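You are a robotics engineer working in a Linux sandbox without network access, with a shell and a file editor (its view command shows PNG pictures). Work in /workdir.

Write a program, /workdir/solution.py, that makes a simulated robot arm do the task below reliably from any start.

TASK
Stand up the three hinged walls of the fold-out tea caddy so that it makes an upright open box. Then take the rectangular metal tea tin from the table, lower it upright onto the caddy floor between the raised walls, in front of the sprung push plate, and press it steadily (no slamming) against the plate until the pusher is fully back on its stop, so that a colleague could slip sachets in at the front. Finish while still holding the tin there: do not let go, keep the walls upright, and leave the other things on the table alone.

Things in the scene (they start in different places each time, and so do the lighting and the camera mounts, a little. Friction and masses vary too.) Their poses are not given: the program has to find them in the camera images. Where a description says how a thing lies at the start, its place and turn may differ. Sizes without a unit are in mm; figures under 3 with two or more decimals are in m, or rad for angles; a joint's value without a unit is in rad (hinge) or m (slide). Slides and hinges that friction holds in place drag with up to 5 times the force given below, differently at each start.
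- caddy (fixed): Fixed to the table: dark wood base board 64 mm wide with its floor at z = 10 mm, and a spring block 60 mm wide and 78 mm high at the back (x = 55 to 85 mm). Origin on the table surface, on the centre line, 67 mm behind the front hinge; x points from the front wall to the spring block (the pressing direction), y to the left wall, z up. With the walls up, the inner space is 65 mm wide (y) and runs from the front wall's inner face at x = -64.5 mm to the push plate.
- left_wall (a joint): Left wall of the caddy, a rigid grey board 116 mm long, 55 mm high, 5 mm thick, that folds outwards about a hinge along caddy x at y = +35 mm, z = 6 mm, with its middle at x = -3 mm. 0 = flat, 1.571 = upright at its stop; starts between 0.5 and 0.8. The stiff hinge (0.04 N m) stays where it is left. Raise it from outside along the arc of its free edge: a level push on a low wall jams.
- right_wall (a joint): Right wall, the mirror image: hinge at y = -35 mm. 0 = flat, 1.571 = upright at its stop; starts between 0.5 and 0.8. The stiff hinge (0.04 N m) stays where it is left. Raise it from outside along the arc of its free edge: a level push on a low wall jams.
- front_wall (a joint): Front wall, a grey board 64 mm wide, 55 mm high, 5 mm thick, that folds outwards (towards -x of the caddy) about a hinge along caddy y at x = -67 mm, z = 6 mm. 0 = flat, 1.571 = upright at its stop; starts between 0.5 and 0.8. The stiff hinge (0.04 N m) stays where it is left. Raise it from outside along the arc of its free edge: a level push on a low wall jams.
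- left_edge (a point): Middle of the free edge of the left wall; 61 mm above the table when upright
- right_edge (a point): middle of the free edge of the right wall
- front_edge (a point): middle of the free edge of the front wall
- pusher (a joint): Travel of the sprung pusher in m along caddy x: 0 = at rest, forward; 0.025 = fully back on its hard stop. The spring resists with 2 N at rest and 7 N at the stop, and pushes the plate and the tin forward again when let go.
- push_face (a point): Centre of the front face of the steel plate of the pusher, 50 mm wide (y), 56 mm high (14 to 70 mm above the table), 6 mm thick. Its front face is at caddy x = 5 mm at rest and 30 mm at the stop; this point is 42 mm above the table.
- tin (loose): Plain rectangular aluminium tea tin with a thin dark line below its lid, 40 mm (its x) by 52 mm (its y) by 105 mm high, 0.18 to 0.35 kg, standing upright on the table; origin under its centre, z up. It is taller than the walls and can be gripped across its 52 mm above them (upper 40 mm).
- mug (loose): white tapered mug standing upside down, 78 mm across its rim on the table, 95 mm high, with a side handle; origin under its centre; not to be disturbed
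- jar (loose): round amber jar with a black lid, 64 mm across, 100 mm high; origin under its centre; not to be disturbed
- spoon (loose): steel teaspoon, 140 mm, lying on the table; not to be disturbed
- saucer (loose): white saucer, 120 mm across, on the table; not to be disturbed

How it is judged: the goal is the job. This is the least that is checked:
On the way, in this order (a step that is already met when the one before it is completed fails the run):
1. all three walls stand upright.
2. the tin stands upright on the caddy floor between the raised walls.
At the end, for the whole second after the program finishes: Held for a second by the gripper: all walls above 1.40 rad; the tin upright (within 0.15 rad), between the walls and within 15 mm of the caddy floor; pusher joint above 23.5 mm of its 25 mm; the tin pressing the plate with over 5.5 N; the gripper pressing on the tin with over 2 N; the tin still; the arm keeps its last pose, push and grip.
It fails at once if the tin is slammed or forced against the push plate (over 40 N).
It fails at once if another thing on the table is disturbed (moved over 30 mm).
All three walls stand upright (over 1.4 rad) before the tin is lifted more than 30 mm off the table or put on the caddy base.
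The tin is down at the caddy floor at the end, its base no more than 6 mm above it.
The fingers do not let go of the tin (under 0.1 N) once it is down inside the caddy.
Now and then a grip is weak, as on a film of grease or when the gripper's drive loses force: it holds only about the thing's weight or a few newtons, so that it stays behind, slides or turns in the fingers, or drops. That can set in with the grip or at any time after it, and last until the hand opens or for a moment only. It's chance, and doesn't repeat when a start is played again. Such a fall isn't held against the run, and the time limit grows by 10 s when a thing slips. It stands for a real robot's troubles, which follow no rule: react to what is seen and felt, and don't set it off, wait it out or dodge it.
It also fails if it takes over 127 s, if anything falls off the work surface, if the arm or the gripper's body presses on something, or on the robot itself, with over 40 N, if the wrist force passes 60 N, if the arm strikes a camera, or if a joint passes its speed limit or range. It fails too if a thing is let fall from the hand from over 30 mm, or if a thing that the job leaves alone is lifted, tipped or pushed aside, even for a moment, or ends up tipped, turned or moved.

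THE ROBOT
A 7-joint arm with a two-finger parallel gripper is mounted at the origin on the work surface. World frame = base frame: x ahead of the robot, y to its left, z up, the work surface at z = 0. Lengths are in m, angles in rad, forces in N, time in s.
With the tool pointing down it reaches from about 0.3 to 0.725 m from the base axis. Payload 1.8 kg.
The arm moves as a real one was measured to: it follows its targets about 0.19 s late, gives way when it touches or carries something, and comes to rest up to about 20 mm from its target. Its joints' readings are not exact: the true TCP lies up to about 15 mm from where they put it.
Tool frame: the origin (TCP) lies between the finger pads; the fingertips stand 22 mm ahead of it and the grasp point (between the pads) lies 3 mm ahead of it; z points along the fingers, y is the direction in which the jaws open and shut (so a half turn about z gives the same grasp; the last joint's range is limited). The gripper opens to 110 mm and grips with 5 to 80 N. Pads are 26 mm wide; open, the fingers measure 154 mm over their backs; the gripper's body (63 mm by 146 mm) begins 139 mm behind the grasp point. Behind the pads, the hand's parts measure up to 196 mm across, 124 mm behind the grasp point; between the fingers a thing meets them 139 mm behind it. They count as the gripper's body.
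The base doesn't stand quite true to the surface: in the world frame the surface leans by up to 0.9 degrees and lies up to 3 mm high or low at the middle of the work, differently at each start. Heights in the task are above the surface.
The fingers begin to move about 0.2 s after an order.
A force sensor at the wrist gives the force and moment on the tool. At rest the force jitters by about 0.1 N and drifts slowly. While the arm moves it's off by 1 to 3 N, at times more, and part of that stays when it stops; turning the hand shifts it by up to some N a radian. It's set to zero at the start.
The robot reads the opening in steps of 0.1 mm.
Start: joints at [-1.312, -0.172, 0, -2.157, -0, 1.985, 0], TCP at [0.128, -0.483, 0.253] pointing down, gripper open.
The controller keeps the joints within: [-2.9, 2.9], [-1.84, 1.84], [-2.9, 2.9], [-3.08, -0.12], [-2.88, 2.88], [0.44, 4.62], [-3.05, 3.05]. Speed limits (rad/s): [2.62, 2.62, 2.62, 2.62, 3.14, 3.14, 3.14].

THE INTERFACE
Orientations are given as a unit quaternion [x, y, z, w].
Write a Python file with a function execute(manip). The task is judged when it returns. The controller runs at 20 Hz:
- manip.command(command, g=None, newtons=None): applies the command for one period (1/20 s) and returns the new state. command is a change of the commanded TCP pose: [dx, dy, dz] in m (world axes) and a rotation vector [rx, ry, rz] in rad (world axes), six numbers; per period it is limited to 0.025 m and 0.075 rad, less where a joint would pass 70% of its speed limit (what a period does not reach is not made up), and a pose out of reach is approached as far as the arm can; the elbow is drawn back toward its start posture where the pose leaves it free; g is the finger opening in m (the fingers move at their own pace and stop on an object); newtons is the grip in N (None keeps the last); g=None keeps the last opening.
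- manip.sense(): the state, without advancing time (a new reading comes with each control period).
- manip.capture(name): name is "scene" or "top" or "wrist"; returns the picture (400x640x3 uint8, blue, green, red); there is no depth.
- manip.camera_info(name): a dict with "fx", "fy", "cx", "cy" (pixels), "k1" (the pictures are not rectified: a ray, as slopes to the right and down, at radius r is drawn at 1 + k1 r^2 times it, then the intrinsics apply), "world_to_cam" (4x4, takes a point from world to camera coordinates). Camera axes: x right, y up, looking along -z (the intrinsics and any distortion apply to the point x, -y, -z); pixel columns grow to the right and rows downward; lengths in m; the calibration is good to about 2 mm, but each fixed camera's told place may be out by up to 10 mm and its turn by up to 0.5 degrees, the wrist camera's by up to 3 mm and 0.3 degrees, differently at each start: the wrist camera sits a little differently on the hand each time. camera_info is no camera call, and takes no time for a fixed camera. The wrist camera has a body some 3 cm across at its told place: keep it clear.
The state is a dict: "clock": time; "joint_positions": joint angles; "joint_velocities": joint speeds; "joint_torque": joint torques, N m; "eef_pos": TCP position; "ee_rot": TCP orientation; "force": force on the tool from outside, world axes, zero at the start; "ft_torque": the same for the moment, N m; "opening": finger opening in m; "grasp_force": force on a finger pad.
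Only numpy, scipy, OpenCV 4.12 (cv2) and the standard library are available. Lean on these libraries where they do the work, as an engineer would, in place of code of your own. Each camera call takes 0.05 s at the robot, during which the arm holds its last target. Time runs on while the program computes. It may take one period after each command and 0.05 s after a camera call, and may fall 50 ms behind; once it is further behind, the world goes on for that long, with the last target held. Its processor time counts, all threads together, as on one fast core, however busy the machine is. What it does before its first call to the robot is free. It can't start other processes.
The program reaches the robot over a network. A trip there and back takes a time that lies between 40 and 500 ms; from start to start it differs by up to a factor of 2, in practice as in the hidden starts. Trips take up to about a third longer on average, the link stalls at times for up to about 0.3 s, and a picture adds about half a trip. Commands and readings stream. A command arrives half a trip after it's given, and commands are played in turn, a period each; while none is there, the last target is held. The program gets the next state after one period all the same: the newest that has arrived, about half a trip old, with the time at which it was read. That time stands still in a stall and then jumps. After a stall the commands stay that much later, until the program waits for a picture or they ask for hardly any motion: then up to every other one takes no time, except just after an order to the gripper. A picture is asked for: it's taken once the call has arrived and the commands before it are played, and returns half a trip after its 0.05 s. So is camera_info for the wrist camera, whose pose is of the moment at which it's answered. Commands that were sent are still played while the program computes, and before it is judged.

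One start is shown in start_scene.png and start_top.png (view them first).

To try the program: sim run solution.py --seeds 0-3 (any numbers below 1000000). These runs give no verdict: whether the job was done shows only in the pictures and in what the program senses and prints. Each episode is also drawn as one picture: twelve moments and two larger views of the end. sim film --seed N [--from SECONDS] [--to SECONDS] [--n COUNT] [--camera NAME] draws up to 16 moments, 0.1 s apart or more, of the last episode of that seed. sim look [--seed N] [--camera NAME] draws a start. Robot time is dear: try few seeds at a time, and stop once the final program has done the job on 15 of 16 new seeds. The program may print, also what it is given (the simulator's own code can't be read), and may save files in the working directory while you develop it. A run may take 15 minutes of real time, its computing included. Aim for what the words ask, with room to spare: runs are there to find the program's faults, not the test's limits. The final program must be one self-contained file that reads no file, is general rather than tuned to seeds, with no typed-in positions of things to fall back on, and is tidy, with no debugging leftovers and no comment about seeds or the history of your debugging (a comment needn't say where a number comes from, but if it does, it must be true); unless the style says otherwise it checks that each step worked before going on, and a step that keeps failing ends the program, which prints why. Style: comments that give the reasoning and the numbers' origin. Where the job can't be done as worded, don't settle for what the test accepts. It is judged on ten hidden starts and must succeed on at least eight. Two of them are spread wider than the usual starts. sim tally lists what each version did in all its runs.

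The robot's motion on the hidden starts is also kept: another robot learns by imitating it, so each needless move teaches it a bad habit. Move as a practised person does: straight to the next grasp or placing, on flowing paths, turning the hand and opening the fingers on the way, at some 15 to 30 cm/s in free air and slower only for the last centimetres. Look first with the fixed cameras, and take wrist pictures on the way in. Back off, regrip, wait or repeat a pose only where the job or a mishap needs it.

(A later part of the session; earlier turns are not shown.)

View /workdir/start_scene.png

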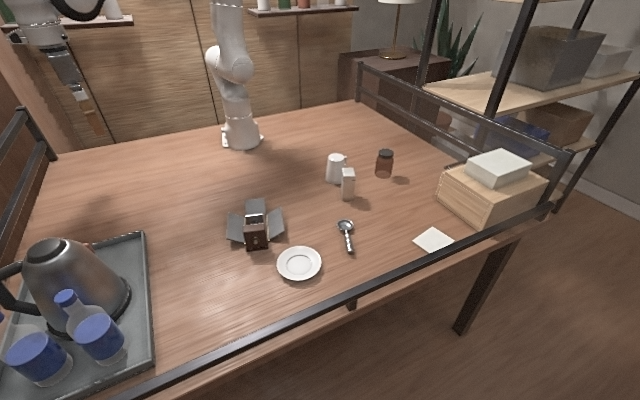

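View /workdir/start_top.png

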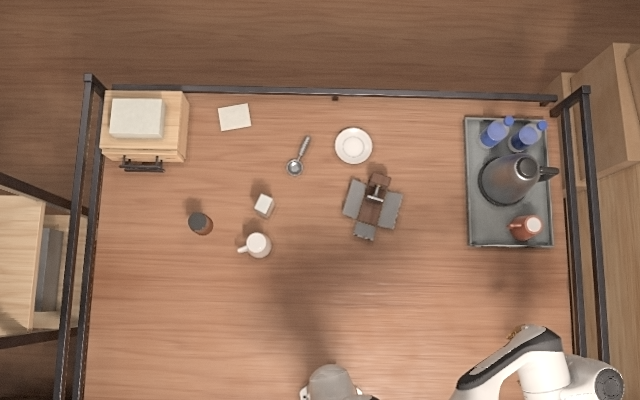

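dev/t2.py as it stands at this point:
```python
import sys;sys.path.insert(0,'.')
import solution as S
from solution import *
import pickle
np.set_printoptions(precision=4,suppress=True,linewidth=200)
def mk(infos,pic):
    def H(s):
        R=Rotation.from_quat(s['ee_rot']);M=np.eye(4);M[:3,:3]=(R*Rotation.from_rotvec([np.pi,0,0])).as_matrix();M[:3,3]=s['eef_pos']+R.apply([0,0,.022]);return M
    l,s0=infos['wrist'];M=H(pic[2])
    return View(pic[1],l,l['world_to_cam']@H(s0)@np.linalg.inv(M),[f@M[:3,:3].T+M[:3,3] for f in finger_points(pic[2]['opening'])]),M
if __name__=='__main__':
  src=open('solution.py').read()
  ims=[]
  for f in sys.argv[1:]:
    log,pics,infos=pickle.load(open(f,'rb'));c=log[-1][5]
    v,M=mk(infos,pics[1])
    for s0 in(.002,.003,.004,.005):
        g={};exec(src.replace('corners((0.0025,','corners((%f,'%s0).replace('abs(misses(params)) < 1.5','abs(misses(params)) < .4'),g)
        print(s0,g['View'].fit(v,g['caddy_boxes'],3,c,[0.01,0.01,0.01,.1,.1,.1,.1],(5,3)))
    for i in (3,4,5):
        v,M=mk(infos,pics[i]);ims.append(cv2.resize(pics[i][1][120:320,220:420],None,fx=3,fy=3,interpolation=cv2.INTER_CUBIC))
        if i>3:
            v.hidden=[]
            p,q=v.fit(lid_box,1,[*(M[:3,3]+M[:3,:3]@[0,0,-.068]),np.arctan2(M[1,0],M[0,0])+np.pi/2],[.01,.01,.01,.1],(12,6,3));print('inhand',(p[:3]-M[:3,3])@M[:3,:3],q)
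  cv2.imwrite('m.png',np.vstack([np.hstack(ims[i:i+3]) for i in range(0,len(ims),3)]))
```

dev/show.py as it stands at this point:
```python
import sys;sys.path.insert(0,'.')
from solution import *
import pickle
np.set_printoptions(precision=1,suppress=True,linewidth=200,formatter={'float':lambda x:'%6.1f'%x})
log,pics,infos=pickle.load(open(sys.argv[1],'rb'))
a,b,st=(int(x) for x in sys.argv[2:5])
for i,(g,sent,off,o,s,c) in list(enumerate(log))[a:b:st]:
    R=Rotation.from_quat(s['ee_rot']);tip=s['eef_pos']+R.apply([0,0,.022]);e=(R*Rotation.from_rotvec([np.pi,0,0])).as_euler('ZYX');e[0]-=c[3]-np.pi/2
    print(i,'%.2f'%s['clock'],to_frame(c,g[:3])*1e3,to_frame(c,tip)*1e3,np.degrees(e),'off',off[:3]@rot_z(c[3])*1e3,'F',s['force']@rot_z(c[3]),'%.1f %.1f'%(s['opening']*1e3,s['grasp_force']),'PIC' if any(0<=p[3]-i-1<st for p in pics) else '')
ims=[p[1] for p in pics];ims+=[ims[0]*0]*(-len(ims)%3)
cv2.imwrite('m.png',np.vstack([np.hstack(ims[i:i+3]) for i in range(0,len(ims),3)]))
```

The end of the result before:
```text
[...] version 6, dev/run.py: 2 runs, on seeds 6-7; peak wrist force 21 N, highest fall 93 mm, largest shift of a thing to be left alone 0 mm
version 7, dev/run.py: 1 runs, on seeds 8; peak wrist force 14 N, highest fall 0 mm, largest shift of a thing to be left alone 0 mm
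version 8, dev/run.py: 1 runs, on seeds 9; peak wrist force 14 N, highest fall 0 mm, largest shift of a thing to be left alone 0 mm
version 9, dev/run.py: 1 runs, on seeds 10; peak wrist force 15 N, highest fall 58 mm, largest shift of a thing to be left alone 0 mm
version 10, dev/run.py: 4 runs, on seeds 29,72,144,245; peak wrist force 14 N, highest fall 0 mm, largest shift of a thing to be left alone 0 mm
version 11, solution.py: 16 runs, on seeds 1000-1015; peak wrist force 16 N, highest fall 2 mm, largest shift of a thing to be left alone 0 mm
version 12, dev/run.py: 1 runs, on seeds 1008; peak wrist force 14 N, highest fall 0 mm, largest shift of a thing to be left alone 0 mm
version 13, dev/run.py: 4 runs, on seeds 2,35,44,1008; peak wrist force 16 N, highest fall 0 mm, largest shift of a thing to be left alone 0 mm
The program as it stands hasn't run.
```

```bash
cd /workdir && cat > dev/p5.py <<'E'
import sys;sys.path.insert(0,'.');sys.path.insert(0,'dev')
from t2 import *
ims=[]
for f,i in [('591_-228',4),('591_-228',5),('591_-228',-1),('527_-193',4),('599_-253',4),('691_-172',4)]:
    log,pics,infos=pickle.load(open(f'data/r_{f}.pkl','rb'));c=log[-1][5].copy();c[4:]=np.pi/2
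    v,M=mk(infos,pics[i]);v.hidden=[]
    W=lambda p:np.asarray(p)@M[:3,:3].T+M[:3,3]
    base,q=v.fit(lambda p:W(top_face(np.r_[p,np.pi/2],STANDING)),1,[0,0,-.07],[.01,.01,.01],(10,5,3))
    print(f,i,base*1e3,q,to_frame(c,W(base))*1e3, 'cam',to_frame(c,np.linalg.inv(v.world_to_cam)[:3,3])*1e3)
    x0,y0,k=200,60,2.5
    im=cv2.resize(pics[i][1][y0:y0+280,x0:x0+240],None,fx=k,fy=k,interpolation=cv2.INTER_CUBIC)
    im=(255*(im/255.)**.7).astype(np.uint8)
    for b,col in [(b,(0,255,0)) for b in caddy_boxes(c)]+[(W(tin_box(np.r_[base,np.pi/2],STANDING)),(0,0,255))]:
        for p in (v.project(b)-[x0,y0]+.5)*k-.5: cv2.circle(im,tuple(p.round().astype(int)),2,col,-1)
    ims.append(im)
cv2.imwrite('m.png',np.vstack([np.hstack(ims[i:i+3]) for i in range(0,6,3)]))
E
python3 dev/p5.py; python3 dev/show.py data/r_591_-228.pkl 380 560 4 2>&1 | cut -c1-190; python3 dev/p5.py >/dev/null
```

View /workdir/m.png

```text
591_-228 4 [  1.0749  -1.4231 -76.4183] 0.6777777777777778 [-37.6057   5.8155  71.9831] cam [-31.8208 -82.8149 368.8202]
591_-228 5 [  1.0935  -0.5933 -76.542 ] 0.6888888888888889 [-20.7132   0.6099  56.8677] cam [-27.3289 -82.5183 355.3991]
591_-228 -1 [  1.5539  -0.6021 -72.1131] 0.7582417582417582 [-34.6051   2.8526  76.1211] cam [-33.9611 -82.4648 369.5404]
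527_-193 4 [ -4.1138   1.3436 -75.8659] 0.8409090909090909 [-32.8548   1.0964  76.6559] cam [-25.3397 -86.9566 374.6092]
599_-253 4 [ -4.062    2.4448 -78.1643] 0.9080459770114943 [-29.8714  15.845   69.2274] cam [-29.7478 -76.3775 368.3111]
691_-172 4 [ -4.4887  -0.517  -71.7921] 0.7582417582417582 [-36.1431   7.0579  76.3489] cam [-34.1177 -82.5775 369.9459]
380 21.52 [ 116.4  564.3   89.5] [ 118.0  563.4   76.0] [ -40.6   -0.9    0.2] off [  -2.2   -2.9   -2.8] F [  -1.1   -0.0    2.6] 38.1 44.9 
384 21.73 [ 116.2  564.0  119.3] [ 118.1  563.3   76.0] [ -40.4   -0.9    0.1] off [  -1.8   -2.9   -2.7] F [  -1.1   -0.2    2.6] 38.1 44.9 
388 21.89 [ 116.0  563.8  149.1] [ 118.1  563.3   76.0] [ -40.4   -0.8    0.0] off [  -1.4   -3.0   -2.3] F [  -1.2   -0.2    2.5] 38.1 44.9 
392 22.11 [ 115.8  563.6  178.8] [ 118.2  563.1   76.3] [ -40.4   -0.8   -0.0] off [  -1.4   -3.0   -2.3] F [  -0.6   -0.1   -2.7] 38.1 44.9 
396 22.31 [ 112.2  550.0  201.0] [ 120.1  564.0   83.0] [ -40.4   -0.3    0.2] off [  -1.4   -3.0   -2.3] F [   0.9   -0.5   -4.8] 38.1 44.9 
400 22.49 [  98.6  496.3  200.6] [ 120.5  563.9  103.2] [ -40.4   -0.0    0.4] off [  -1.4   -3.0   -2.3] F [  -0.5   -0.5   -4.0] 38.1 44.9 
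404 22.74 [  84.9  442.6  200.1] [ 120.1  563.2  142.6] [ -40.5    0.1    0.6] off [  -1.4   -3.0   -2.3] F [  -0.6    0.4   -3.9] 38.1 44.9 
408 22.93 [  71.2  388.9  199.7] [ 119.4  561.3  171.8] [ -40.3    0.1    0.7] off [  -1.4   -3.0   -2.3] F [  -0.6    1.2   -3.1] 38.1 44.9 
412 23.12 [  57.5  335.3  199.3] [ 117.5  543.5  190.3] [ -38.5    0.0    0.8] off [  -1.4   -3.0   -2.3] F [   0.5    2.0   -2.8] 38.1 44.9 
416 23.32 [  43.8  281.6  198.8] [ 110.4  492.3  193.5] [ -35.4   -0.5    0.5] off [  -1.4   -3.0   -2.3] F [   0.3    0.7   -2.7] 38.1 44.9 
420 23.54 [  30.1  227.9  198.4] [  91.5  425.0  191.6] [ -31.6   -1.4   -0.5] off [  -1.4   -3.0   -2.3] F [  -0.6   -0.4   -2.5] 38.1 44.9 
424 23.73 [  16.5  174.2  197.9] [  74.8  373.9  192.0] [ -28.1   -1.4   -1.0] off [  -1.4   -3.0   -2.3] F [  -2.4   -0.6   -6.3] 38.1 44.9 
428 23.94 [   2.8  120.5  197.5] [  58.1  320.7  192.2] [ -24.1   -1.3   -1.3] off [  -1.4   -3.0   -2.3] F [  -1.3   -0.5   -1.2] 38.1 44.9 
432 24.12 [ -10.9   66.9  197.0] [  44.0  273.7  191.9] [ -20.8   -1.1   -1.5] off [  -1.4   -3.0   -2.3] F [  -1.6    0.6   -3.1] 37.5 45.0 
436 24.34 [ -24.6   13.2  196.6] [  25.5  213.9  191.5] [ -16.5   -0.8   -1.6] off [  -1.4   -3.0   -2.3] F [   0.6    0.0   -3.8] 37.5 45.0 
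440 24.50 [ -28.0   -0.2  173.2] [  10.4  173.9  191.8] [ -13.5   -0.5   -1.6] off [  -1.4   -3.0   -2.3] F [   0.7   -0.8   -0.7] 37.5 45.0 
444 24.74 [ -28.0   -0.2  156.5] [ -11.6  114.3  192.6] [  -8.9   -0.0   -1.2] off [  -1.4   -3.0   -2.3] F [   0.8    0.7   -3.1] 37.5 45.0 
448 24.89 [ -28.0   -0.2  156.5] [ -21.2   75.3  192.5] [  -6.0   -0.0   -0.8] off [  -1.4   -3.0   -2.3] F [   0.8    0.1   -3.5] 37.5 45.0 
452 25.12 [ -28.0   -0.2  156.5] [ -34.1   21.1  187.2] [  -2.4   -0.1   -0.5] off [  -1.4   -3.0   -2.3] F [   1.0   -1.8   -2.7] 37.5 45.0 
456 25.34 [ -28.0   -0.2  156.5] [ -42.0    1.9  166.6] [  -1.0    0.4   -1.4] off [  -1.4   -3.0   -2.3] F [  -1.3   -0.6   -3.4] 37.5 45.0 PIC
460 26.12 [ -29.9    2.8  148.9] [ -34.2    5.6  148.3] [  -0.2    1.0   -1.5] off [  -4.9    0.5  -10.5] F [  -0.2   -0.1   -3.0] 37.5 45.0 
464 26.32 [ -26.8    1.9  150.1] [ -33.9    5.9  148.3] [  -0.2    1.0   -1.5] off [  -5.8    1.3  -10.5] F [  -0.0   -0.2   -3.3] 37.5 45.0 
468 26.52 [ -26.8    1.9  150.1] [ -33.7    6.1  148.3] [  -0.2    1.0   -1.4] off [  -6.3    1.9  -10.5] F [  -0.2    0.0   -3.3] 37.5 45.0 
472 26.71 [ -26.8    1.9  150.1] [ -32.0    5.6  148.4] [  -0.1    0.9   -1.2] off [  -6.5    2.4  -10.5] F [  -0.7    0.0   -3.3] 37.5 45.0 
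476 26.90 [ -26.8    1.9  147.1] [ -27.0    2.7  149.4] [  -0.1    0.4   -0.4] off [  -6.3    2.5  -10.6] F [  -0.1   -0.9   -4.1] 37.5 45.0 
480 27.12 [ -26.8    1.9  135.1] [ -24.2    1.6  149.8] [  -0.0    0.3    0.1] off [  -5.8    2.4  -10.7] F [  -0.5    0.4   -3.6] 37.5 45.0 
484 27.32 [ -26.8    1.9  123.1] [ -23.8    2.0  149.6] [  -0.0    0.4    0.2] off [  -5.1    2.3  -10.7] F [  -0.4    0.1   -3.4] 37.5 45.0 
488 27.52 [ -26.8    1.9  111.1] [ -23.0    2.0  149.6] [  -0.0    0.5    0.4] off [  -4.5    2.3  -10.8] F [  -0.4    0.2   -3.2] 37.5 45.0 
492 27.68 [ -26.6    1.9  100.3] [ -22.4    2.0  147.3] [  -0.0    0.4    0.6] off [  -3.7    2.3  -11.1] F [  -0.2   -0.0   -2.8] 37.5 45.0 
496 27.91 [ -26.0    1.9   93.2] [ -23.4    2.7  137.6] [  -0.0    0.3    0.7] off [  -3.2    2.6  -11.2] F [  -1.7   -1.8    5.6] 37.5 45.0 
500 28.12 [ -26.5    1.9  125.1] [ -23.5    1.4  136.9] [  -0.1    0.3    0.9] off [  -2.9    2.6  -11.2] F [  -2.0   -0.3    8.8] 37.5 45.0 
504 28.31 [ -26.8    1.9  137.5] [ -23.7   -0.9  135.7] [  -0.2    0.0    1.1] off [  -2.6    2.1  -11.2] F [  -3.1   -0.6   13.4] 37.5 45.1 
508 28.49 [ -26.8    1.9  137.5] [ -23.7   -2.1  135.1] [  -0.1   -0.1    1.2] off [  -2.5    1.2  -11.2] F [  -3.1    0.0   15.2] 37.5 45.1 
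512 28.71 [ -26.8    1.9  137.5] [ -22.6   -1.3  136.2] [   0.1   -0.2    1.3] off [  -2.4    1.0  -10.9] F [  -0.7    2.2   -1.9] 37.5 45.0 
516 28.83 [ -26.8    1.9  137.5] [ -22.4    1.2  133.6] [   0.4   -0.1    1.0] off [  -2.4    1.0  -10.9] F [   0.8    0.3   -3.8] 37.5 45.0 PIC
520 29.74 [ -25.8    5.4  147.9] [ -21.5    1.9  133.4] [   0.7   -0.1    1.0] off [  -1.0    4.1  -15.1] F [   0.0   -0.4   -3.7] 37.5 45.0 
524 29.93 [ -25.8    5.4  177.0] [ -21.5    1.9  133.4] [   0.7   -0.1    1.0] off [   0.3    3.0  -15.1] F [   0.1   -0.4   -3.6] 37.5 45.0 
528 30.07 [ -25.8    5.4  206.1] [ -21.5    1.9  133.4] [   0.7   -0.1    1.0] off [   1.2    2.3  -15.1] F [  -0.0   -0.3   -3.6] 37.5 45.0 
532 30.33 [ -11.8   60.0  206.1] [ -21.8    2.1  135.2] [   0.8   -0.1    1.0] off [   1.7    1.9  -15.0] F [   0.1   -0.1   -4.2] 37.5 45.0 
536 30.51 [   2.2  114.6  206.1] [ -22.8    2.9  147.6] [   0.9    0.0    0.8] off [   2.0    1.5  -14.9] F [   0.3    0.3   -5.5] 37.5 45.0 
540 30.73 [  16.2  169.2  206.1] [ -22.6    4.7  181.3] [   1.0    0.1    1.0] off [   2.2    1.4  -14.9] F [  -0.6   -2.4   -3.7] 37.5 45.0 
544 30.93 [  30.2  223.7  206.1] [ -18.9   17.2  205.4] [  -0.3    0.1    1.3] off [   2.5    1.4  -14.9] F [  -2.1   -2.6   -2.2] 37.5 45.0 
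548 31.12 [  44.2  278.3  206.1] [  -3.1   56.3  212.9] [  -3.2    0.3    1.1] off [   2.8    1.3  -14.6] F [  -0.9   -1.8   -4.1] 37.5 45.0 
552 31.34 [  58.2  332.9  206.1] [  15.5  126.2  210.3] [  -7.2    0.9    0.1] off [   3.2    1.2  -14.4] F [  -1.4    0.9   -4.5] 37.5 45.0 
556 31.49 [  72.2  387.4  206.1] [  24.3  170.7  210.0] [ -10.1    0.9   -0.4] off [   3.5    1.2  -14.3] F [  -0.1   -0.5   -1.5] 37.5 45.0
```

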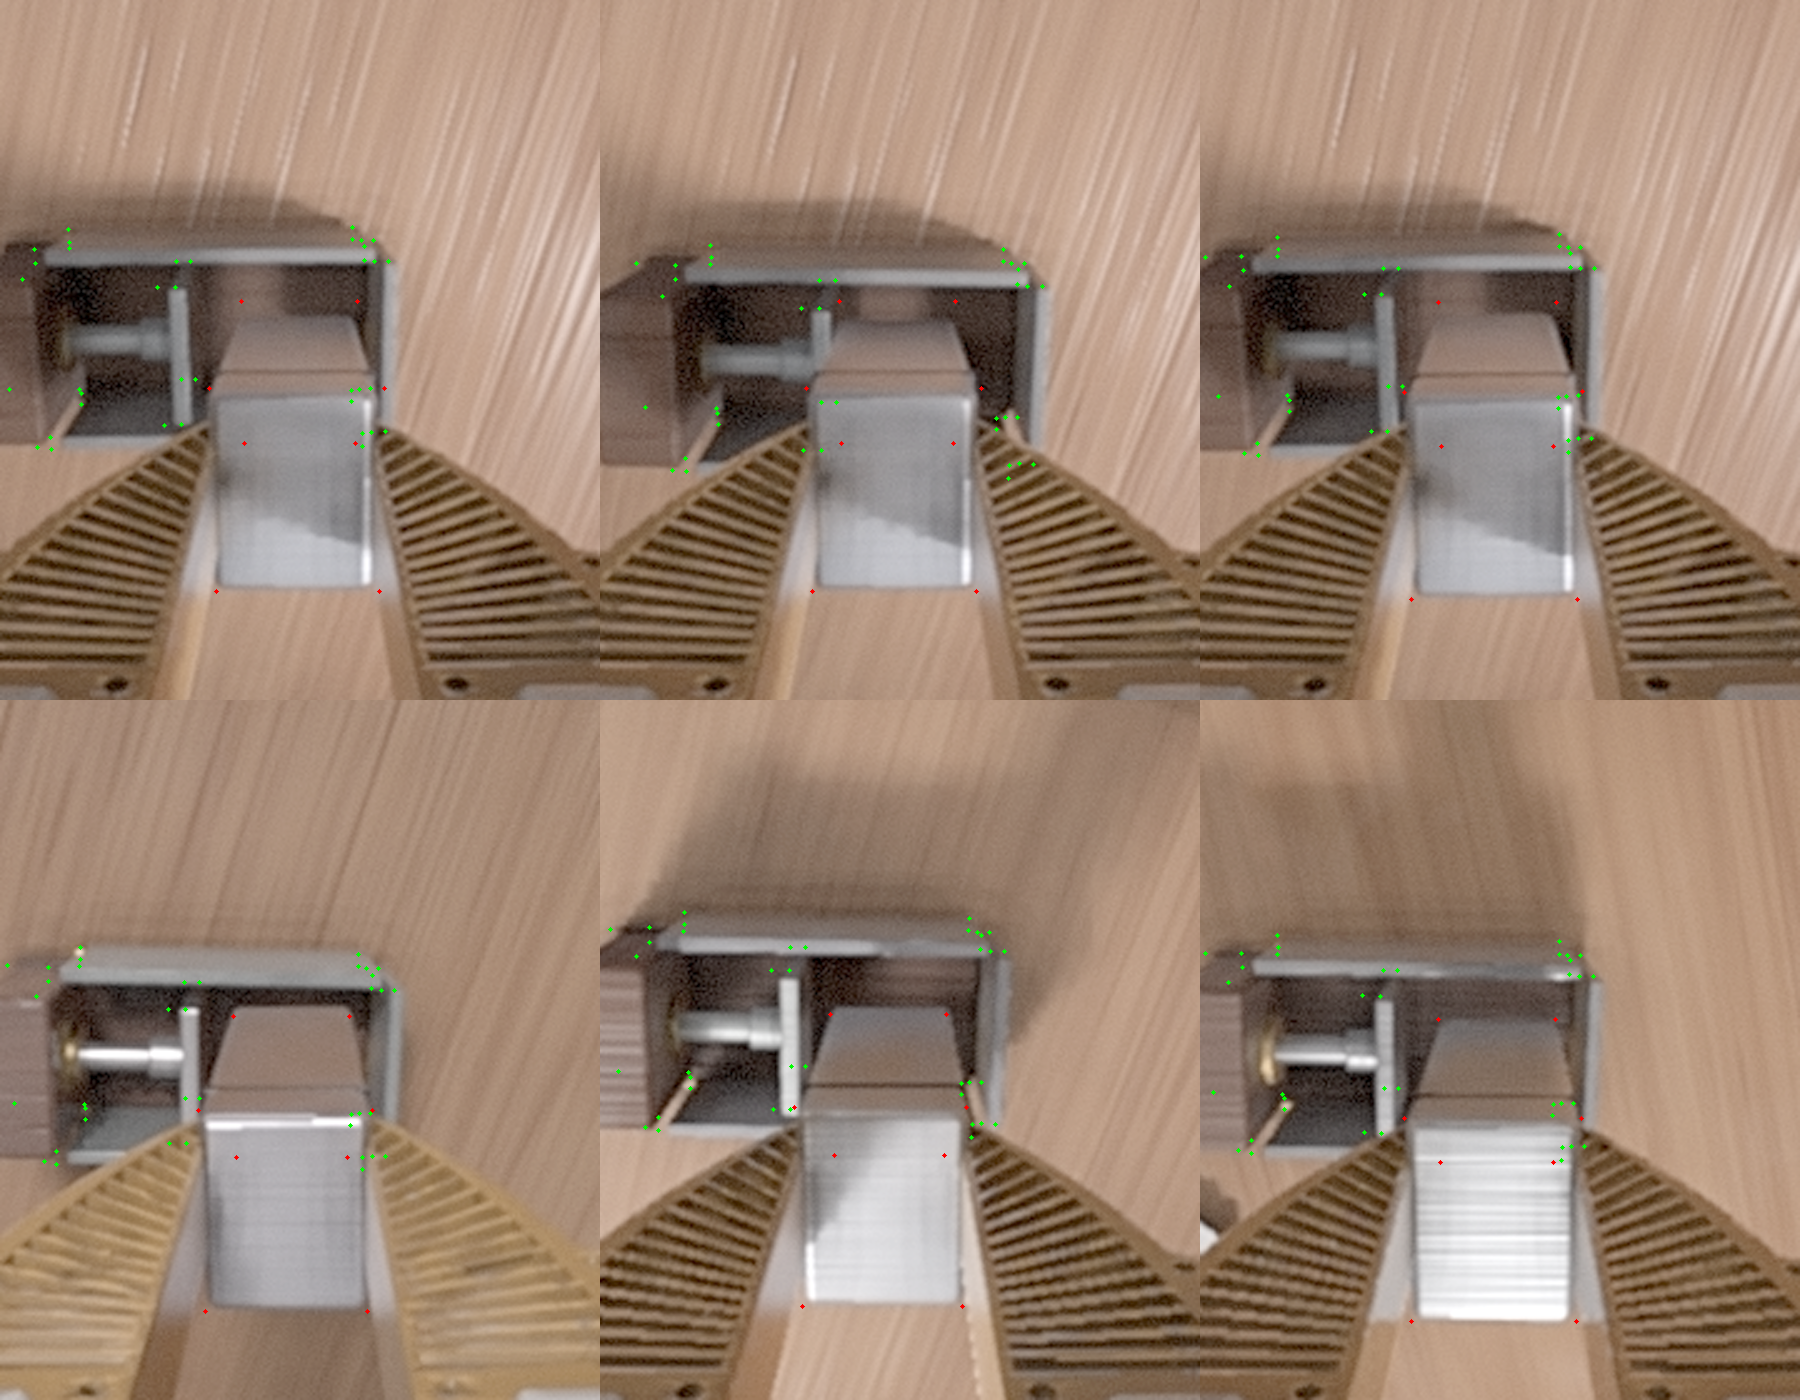

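```bash
cd /workdir && cat > dev/edge.py <<'E'
import sys,glob;sys.path.insert(0,'.');sys.path.insert(0,'dev')
from t2 import *
def rise(v,c,xs,ys,z):
    pts=to_world(c,np.stack(np.broadcast_arrays(xs[None],ys[:,None],z),-1))
    level=np.log(np.median(v.read(v.blue,v.project(pts)),1)+10)
    r=level[6:]-level[:-6];k=r.argmax();r2=r.copy();r2[max(0,k-10):k+11]=-9
    return ys[3+k],r[k],r2.max()
for f,i in [('591_-228',4),('591_-228',5),('591_-228',-1),('527_-193',4),('599_-253',4),('691_-172',4)]:
    log,pics,infos=pickle.load(open(f'data/r_{f}.pkl','rb'));c=log[-1][5].copy()
    a=mk(infos,pics[2])[0].wall_angles(c)
    v,M=mk(infos,pics[i]);v.hidden=[]
    W=lambda p:np.asarray(p)@M[:3,:3].T+M[:3,3]
    base,q=v.fit(lambda p:W(top_face(np.r_[p,np.pi/2],STANDING)),1,[0,0,-.07],[.01,.01,.01],(10,5,3))
    b=to_frame(c,W(base))
    w=rise(v,c,np.linspace(-.05,.045,30),-.0325-np.arange(-.007,.007,.00033),.061)
    t=rise(v,c,b[0]+np.linspace(-.016,.016,25),np.arange(w[0],b[1]-.026+.011,.00033),b[2])
    print(f,i,'P3 centre %.1f'%(27.5*(a[2]-a[0])),'wall centre %.1f'%(w[0]*1e3+32.5),np.round(w[1:],2),'tin y lid %.1f edge %.1f'%(b[1]*1e3,t[0]*1e3+26),np.round(t[1:],2))
E
python3 dev/edge.py; for f in 599_-253 691_-172 527_-193; do python3 - <<E
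import pickle,subprocess
log,pics,infos=pickle.load(open('data/r_$f.pkl','rb'));i=pics[4][3]
print(subprocess.run(f'python3 dev/show.py data/r_$f.pkl {i-8} {i+110} 5',shell=True,capture_output=True,text=True).stdout)
E
done | cut -c1-130; ls dev; cat dev/stat.py | head -30
```

```text
591_-228 4 P3 centre 1.1 wall centre 1.4 [ 0.97 -0.04] tin y lid 5.8 edge 11.1 [0.48 0.28]
591_-228 5 P3 centre 1.1 wall centre 1.4 [ 1.13 -0.06] tin y lid 0.6 edge 9.4 [0.21 0.11]
591_-228 -1 P3 centre 1.1 wall centre 1.4 [0.85 0.01] tin y lid 2.9 edge 6.8 [0.41 0.15]
527_-193 4 P3 centre 1.1 wall centre 0.7 [1.24 0.04] tin y lid 1.1 edge -2.8 [1.14 0.01]
599_-253 4 P3 centre 2.5 wall centre 3.7 [ 1.27 -0.04] tin y lid 15.8 edge 12.7 [0.66 0.19]
691_-172 4 P3 centre 1.9 wall centre 2.4 [0.77 0.01] tin y lid 7.1 edge 6.8 [0.29 0.08]
463 25.14 [ -28.0    2.8  156.2] [ -30.7   27.1  187.0] [   4.5   -0.6    0.2] off [  -3.6   -5.0   -2.4] F [   0.1   -0.8   -5.7]
468 25.38 [ -28.0    2.8  156.2] [ -40.2    7.0  166.1] [   1.9   -0.0   -0.7] off [  -3.6   -5.0   -2.4] F [  -1.7   -0.0   -3.1]
473 26.26 [ -29.7    3.5  149.4] [ -31.2   11.0  147.2] [   1.5    0.7   -0.6] off [  -5.0    1.3  -11.2] F [  -0.3   -0.7   -3.2]
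478 26.49 [ -30.4   -1.7  151.3] [ -30.7   11.5  147.1] [   1.5    0.7   -0.5] off [  -5.7    2.2  -11.2] F [  -0.1   -0.4   -3.4]
483 26.75 [ -30.4   -1.7  151.3] [ -29.6    9.7  148.1] [   1.1    0.7   -0.2] off [  -5.7    2.7  -11.3] F [  -0.1    0.3   -3.2]
488 26.99 [ -30.4   -1.7  151.3] [ -29.9    3.4  150.9] [   0.2    0.5    0.4] off [  -5.7    3.0  -11.0] F [  -0.1   -0.4   -3.8]
493 27.26 [ -30.4   -1.7  151.3] [ -29.3    2.1  151.8] [  -0.1    0.6    0.6] off [  -5.6    3.3  -10.7] F [  -0.1   -0.5   -3.6]
498 27.51 [ -30.4   -1.7  151.3] [ -28.7    2.9  151.5] [   0.0    0.5    0.5] off [  -5.3    3.5  -10.4] F [   0.1   -0.3   -3.4]
503 27.76 [ -30.4   -1.7  151.3] [ -28.9    2.7  151.3] [   0.1    0.4    0.4] off [  -5.0    3.7  -10.3] F [  -0.3   -0.1   -3.1]
508 27.99 [ -30.4   -1.7  151.3] [ -29.3    2.4  151.0] [   0.1    0.4    0.3] off [  -4.8    4.9  -10.7] F [  -0.3   -0.2   -3.5]
513 28.23 [ -30.4   -1.7  151.3] [ -29.5    2.0  151.0] [   0.1    0.4    0.3] off [  -4.7    5.7  -11.0] F [  -0.6   -0.1   -2.9]
518 28.49 [ -30.4   -1.7  151.3] [ -29.8    0.9  151.4] [  -0.0    0.3    0.3] off [  -4.8    6.1  -10.9] F [  -0.2   -0.2   -3.7]
523 28.74 [ -30.4   -1.7  145.3] [ -29.9    0.2  151.8] [  -0.1    0.3    0.3] off [  -4.7    6.0  -10.6] F [  -0.2   -0.6   -3.7]
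528 28.96 [ -30.4   -1.7  130.3] [ -29.8    0.0  151.9] [  -0.0    0.2    0.3] off [  -4.5    6.1  -10.4] F [  -0.3   -0.6   -3.8]
533 29.24 [ -30.4   -1.7  115.3] [ -29.8    0.2  151.7] [   0.0    0.2    0.2] off [  -4.3    6.3  -10.3] F [   0.0   -0.4   -3.6]
538 29.47 [ -30.3   -1.7  101.6] [ -28.7   -1.2  147.0] [   0.0    0.1    0.2] off [  -4.1    6.7  -10.4] F [   0.8    0.1   -3.1]
543 29.75 [ -29.5   -1.7   92.7] [ -27.8   -2.9  128.9] [  -0.0    0.1    0.1] off [  -3.5    6.4  -10.4] F [  -0.2   -0.2   -2.4]
548 29.99 [ -28.8   -1.7   83.9] [ -28.3   -3.3  113.7] [  -0.0    0.1   -0.0] off [  -2.9    6.0  -10.4] F [  -1.4   -0.5   -3.8]
553 30.25 [ -28.4   -1.7   80.3] [ -28.5   -2.9  101.8] [  -0.0    0.1   -0.0] off [  -2.6    5.7  -10.4] F [   0.2    0.4   -3.7]
558 30.48 [ -28.4   -1.7   80.3] [ -28.2   -2.5   94.1] [  -0.0    0.0   -0.0] off [  -2.3    5.6  -10.4] F [  -0.1   -0.3   -3.5]
563 30.74 [ -28.4   -1.7   80.3] [ -28.0   -2.1   86.3] [  -0.0    0.0   -0.0] off [  -2.1    5.5  -10.4] F [  -0.3    0.3   -2.8]
568 30.98 [ -20.6   -1.7   81.0] [ -27.8   -2.7   86.1] [  -0.0   -0.0    0.0] off [  -1.9    5.3  -10.4] F [   0.0   -0.3   -2.0]
573 31.25 [ -10.7   -1.7   81.7] [ -27.8   -2.7   86.1] [  -0.0   -0.0    0.1] off [  -1.8    5.1  -10.4] F [   0.0   -0.3   -1.4]
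578 31.48 [  -0.9   -1.7   82.5] [ -27.1   -2.3   86.1] [  -0.0   -0.1    0.1] off [  -1.7    5.0  -10.4] F [  -0.5   -0.8   -0.8]

442 24.23 [ -28.0   -1.1  155.9] [ -39.2    5.5  184.1] [   3.5   -0.6    1.0] off [  -1.1   -4.8   -1.6] F [   0.3   -2.2   -0.7]
447 24.48 [ -28.0   -1.1  155.9] [ -38.0   -6.3  159.6] [   1.7   -0.7   -0.4] off [  -1.1   -4.8   -1.6] F [  -0.0   -0.9   -2.0]
452 25.20 [ -27.5   -2.6  144.9] [ -34.9    2.5  148.0] [   1.4    0.2   -0.4] off [  -4.8   -1.3   -9.4] F [   0.1   -0.2   -2.8]
457 25.49 [ -27.5   -2.6  144.9] [ -34.8    3.3  148.0] [   1.4    0.2   -0.4] off [  -6.1   -1.1   -9.5] F [  -0.5   -0.6   -2.2]
462 25.76 [ -27.5   -2.6  144.9] [ -33.2    3.0  148.2] [   0.8    0.5   -0.2] off [  -6.6   -0.7   -9.5] F [   0.8   -0.4   -2.2]
467 25.98 [ -27.5   -2.6  144.9] [ -31.7    0.7  148.2] [   0.1    0.6    0.1] off [  -7.0   -0.6   -9.1] F [   0.3   -0.7   -2.5]
472 26.24 [ -27.5   -2.6  144.9] [ -31.5    0.9  147.6] [  -0.0    0.7    0.1] off [  -7.3   -0.5   -8.7] F [   0.0   -0.4   -2.5]
477 26.37 [ -27.5   -2.6  144.9] [ -31.2    1.1  147.4] [   0.1    0.7    0.1] off [  -7.4   -0.4   -8.6] F [  -0.2   -0.4   -3.0]
482 26.74 [ -27.5   -2.6  144.9] [ -30.2    1.2  146.7] [   0.3    0.4    0.1] off [  -7.8    0.4   -8.4] F [  -0.1   -1.0   -2.5]
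487 27.00 [ -27.5   -2.6  144.9] [ -29.9    1.0  146.6] [   0.4    0.4    0.1] off [  -8.4    1.4   -8.1] F [  -0.4   -0.6   -2.5]
492 27.23 [ -27.5   -2.6  144.9] [ -29.7    0.5  146.6] [   0.3    0.3    0.1] off [  -8.7    2.0   -7.8] F [   0.3   -0.5   -2.9]
497 27.51 [ -27.5   -2.6  141.9] [ -29.3   -0.9  146.2] [   0.0    0.3    0.1] off [  -9.0    2.0   -7.5] F [  -0.3   -0.4   -2.3]
502 27.76 [ -27.5   -2.6  126.9] [ -28.9   -1.6  145.9] [  -0.1    0.3    0.1] off [  -9.3    2.0   -7.3] F [  -0.1    0.0   -2.3]
507 27.95 [ -27.5   -2.6  111.9] [ -28.6   -1.6  145.7] [  -0.0    0.2    0.1] off [  -9.3    2.0   -7.3] F [  -0.2   -0.0   -2.2]
512 28.24 [ -27.5   -2.6   96.9] [ -28.2   -1.5  142.1] [   0.0    0.1   -0.0] off [  -9.4    2.2   -7.5] F [   0.5   -0.2   -1.9]
517 28.43 [ -26.7   -2.6   88.0] [ -25.6   -1.8  133.0] [   0.1    0.1   -0.0] off [  -9.2    2.5   -7.5] F [   0.6   -0.0   -2.2]
522 28.73 [ -26.0   -2.6   79.2] [ -23.0   -2.3  114.4] [   0.0    0.0   -0.0] off [  -8.1    2.5   -7.5] F [   1.1    0.2   -2.4]
527 29.00 [ -25.5   -2.6   73.9] [ -22.8   -2.8   99.1] [  -0.0   -0.0   -0.1] off [  -7.0    2.5   -7.5] F [   0.4   -0.2   -2.3]
532 29.25 [ -25.5   -2.6   73.9] [ -23.1   -2.8   89.7] [  -0.0   -0.0   -0.0] off [  -6.3    2.4   -7.5] F [  -0.0   -0.4   -2.0]
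537 29.48 [ -25.5   -2.6   73.9] [ -23.5   -2.8   82.4] [  -0.0   -0.0   -0.0] off [  -5.7    2.4   -7.5] F [   0.8   -0.2   -2.2]
542 29.74 [ -17.6   -2.6   74.6] [ -23.1   -2.9   80.7] [  -0.0   -0.0    0.1] off [  -5.3    2.3   -7.5] F [  -0.9   -0.2    0.3]
547 29.98 [  -7.8   -2.6   75.6] [ -23.0   -2.9   80.7] [  -0.0   -0.0    0.1] off [  -5.0    2.3   -7.5] F [  -0.9   -0.4    0.5]
552 30.24 [   2.0   -2.6   76.5] [ -23.0   -2.9   80.6] [  -0.0   -0.0    0.1] off [  -4.7    2.2   -7.5] F [  -0.9   -0.5    1.0]
557 30.46 [  11.9   -2.6   77.5] [ -22.4   -2.7   80.7] [   0.0   -0.0    0.1] off [  -4.6    2.2   -7.5] F [  -1.2   -0.7   -1.0]

410 22.97 [ -28.0   -0.7  157.1] [ -32.0   10.6  186.2] [   4.4    0.0   -0.7] off [  -1.3    2.4   -1.4] F [  -0.2   -2.3   -1.2]
415 23.24 [ -28.0   -0.7  157.1] [ -35.0   -3.5  162.6] [   2.0   -0.1   -1.5] off [  -1.3    2.4   -1.4] F [   0.6   -0.4   -3.4]
420 24.06 [ -29.4   -3.1  146.1] [ -31.7   -2.7  152.5] [   1.8   -0.1   -1.7] off [  -5.1    0.3   -5.9] F [   0.2    0.2   -2.4]
425 24.23 [ -29.4   -3.1  131.1] [ -31.6   -2.6  152.5] [   1.8   -0.1   -1.7] off [  -5.1    0.3   -5.9] F [   0.2    0.2   -2.5]
430 24.56 [ -29.4   -3.1  116.1] [ -29.9   -4.8  151.9] [   1.3   -0.3   -1.2] off [  -4.9    0.1   -5.8] F [   0.7   -0.7   -2.0]
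435 24.81 [ -29.4   -3.1  101.1] [ -29.8   -5.3  142.4] [   0.4   -0.4   -0.3] off [  -4.6   -0.7   -5.8] F [   0.3    0.4   -3.2]
440 25.05 [ -28.6   -3.1   92.3] [ -31.1   -3.4  128.4] [   0.2   -0.3   -0.2] off [  -5.1   -0.8   -5.8] F [   0.7   -0.1   -3.1]
445 25.29 [ -27.8   -3.1   83.4] [ -30.9   -2.5  116.7] [   0.1   -0.2   -0.1] off [  -5.5   -0.5   -5.7] F [   0.7   -0.2   -1.6]
450 25.53 [ -27.4   -3.1   78.1] [ -30.6   -2.1  103.8] [  -0.0   -0.1   -0.1] off [  -5.7   -0.3   -5.7] F [   0.9   -0.2   -3.4]
455 25.73 [ -27.4   -3.1   78.1] [ -29.8   -2.2   95.7] [  -0.1   -0.1   -0.1] off [  -5.9   -0.1   -5.7] F [  -0.2    0.7   -1.9]
460 25.99 [ -27.4   -3.1   78.1] [ -28.5   -2.5   86.9] [  -0.1   -0.1   -0.0] off [  -6.0    0.0   -5.7] F [   0.7    0.7   -1.9]
465 26.27 [ -23.4   -3.1   78.4] [ -27.7   -3.2   83.6] [  -0.2   -0.1    0.1] off [  -5.9   -0.0   -5.7] F [  -0.2    0.1    0.3]
470 26.54 [ -13.6   -3.1   79.1] [ -27.7   -3.2   83.5] [  -0.2   -0.1    0.1] off [  -5.8   -0.2   -5.7] F [  -0.4   -0.0    0.7]
475 26.78 [  -3.8   -3.1   79.8] [ -27.7   -3.2   83.5] [  -0.3   -0.1    0.1] off [  -5.7   -0.2   -5.7] F [  -0.5   -0.2    0.8]
480 27.05 [   6.1   -3.1   80.6] [ -25.2   -1.7   83.6] [   0.0   -0.1    0.3] off [  -5.8   -0.1   -5.7] F [   0.1   -0.1   -0.8]
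485 27.30 [  15.9   -3.1   81.3] [ -17.9    0.2   83.7] [   0.2   -0.2    0.4] off [  -5.8    0.8   -5.7] F [  -2.6    0.6    0.4]
490 27.56 [  25.8   -3.1   82.0] [ -11.9   -0.4   83.9] [   0.0   -0.2    0.5] off [  -5.8    1.5   -5.7] F [  -5.0    0.2    1.2]
495 27.81 [  34.4   -3.1   82.6] [  -5.2   -0.7   84.0] [  -0.1   -0.0    0.3] off [  -5.8    1.9   -5.7] F [  -5.0    0.3    1.7]
500 28.03 [  38.1   -3.1   82.6] [   0.5   -1.1   84.1] [  -0.1    0.3   -0.1] off [  -5.8    2.0   -5.7] F [  -6.7    0.7    1.3]
505 28.31 [  41.9   -3.1   82.6] [   6.3   -1.4   84.2] [  -0.2    0.6   -0.6] off [  -5.8    2.1   -5.7] F [  -9.6    0.5    2.2]
510 28.49 [  43.4   -3.1   82.6] [   6.5   -1.6   84.2] [  -0.2    0.9   -1.0] off [  -5.8    2.2   -5.7] F [ -11.1    0.4    2.9]
515 28.62 [  43.4   -3.1   82.6] [   6.7   -1.7   84.2] [  -0.2    1.0   -1.3] off [  -5.8    2.4   -5.7] F [ -11.9    0.4    3.4]
520 29.04 [  43.4   -3.1   82.6] [   7.0   -1.7   84.4] [  -0.2    0.8   -1.6] off [  -5.8    2.7   -5.7] F [ -13.6    0.7    4.1]
525 29.22 [  43.4   -3.1   82.6] [   7.0   -1.7   84.4] [  -0.2    0.8   -1.6] off [  -5.8    3.0   -5.7] F [ -13.5    0.6    4.1]

a0.py
a1.py
a2.py
drop.py
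ed.py
ed1.py
ed2.py
ed3.py
ed4.py
ed5.py
ed6.py
ed7.py
edge.py
ends.py
go.sh
inj.py
p0.py
p1.py
p5.py
rim.py
run.py
show.py
stat.py
t0.py
t1.py
t2.py
t3.py
t4.py
t5.py
t6.py
t7.py
truth.py
v2.py
vis0.py
vis1.py
wrap.py
import glob,pickle,numpy as np
lim=np.array([2.62]*4+[3.14]*3)
for f in sorted(glob.glob('data/r_*')):
    log,pics,_=pickle.load(open(f,'rb'));v=np.array([abs(l[4]['joint_velocities'])/lim for l in log]);i,j=np.unravel_index(v.argmax(),v.shape)
    q=np.array([l[4]['joint_positions'] for l in log]);F=np.array([np.linalg.norm(l[4]['force']) for l in log[:pics[2][3]]])
    c=log[-1][5];fw=np.array([np.cos(c[3]),np.sin(c[3]),0]);P=np.array([[-l[4]['force']@fw,l[4]['eef_pos']@fw*1e3] for l in log[-80:]])
    k=np.argmax(P[:,0]>P[-1,0]-3)
    print(f,round(v.max(),2),'row',i,'joint',j+1,[p[3] for p in pics][1:5],'q4',q[:,3].min().round(2),'q7',abs(q[:,6]).max().round(2),'wallF',F.max().round(1),F.argmax(),'mm in last 3N',(P[-1,1]-P[k,1]).round(1))
```

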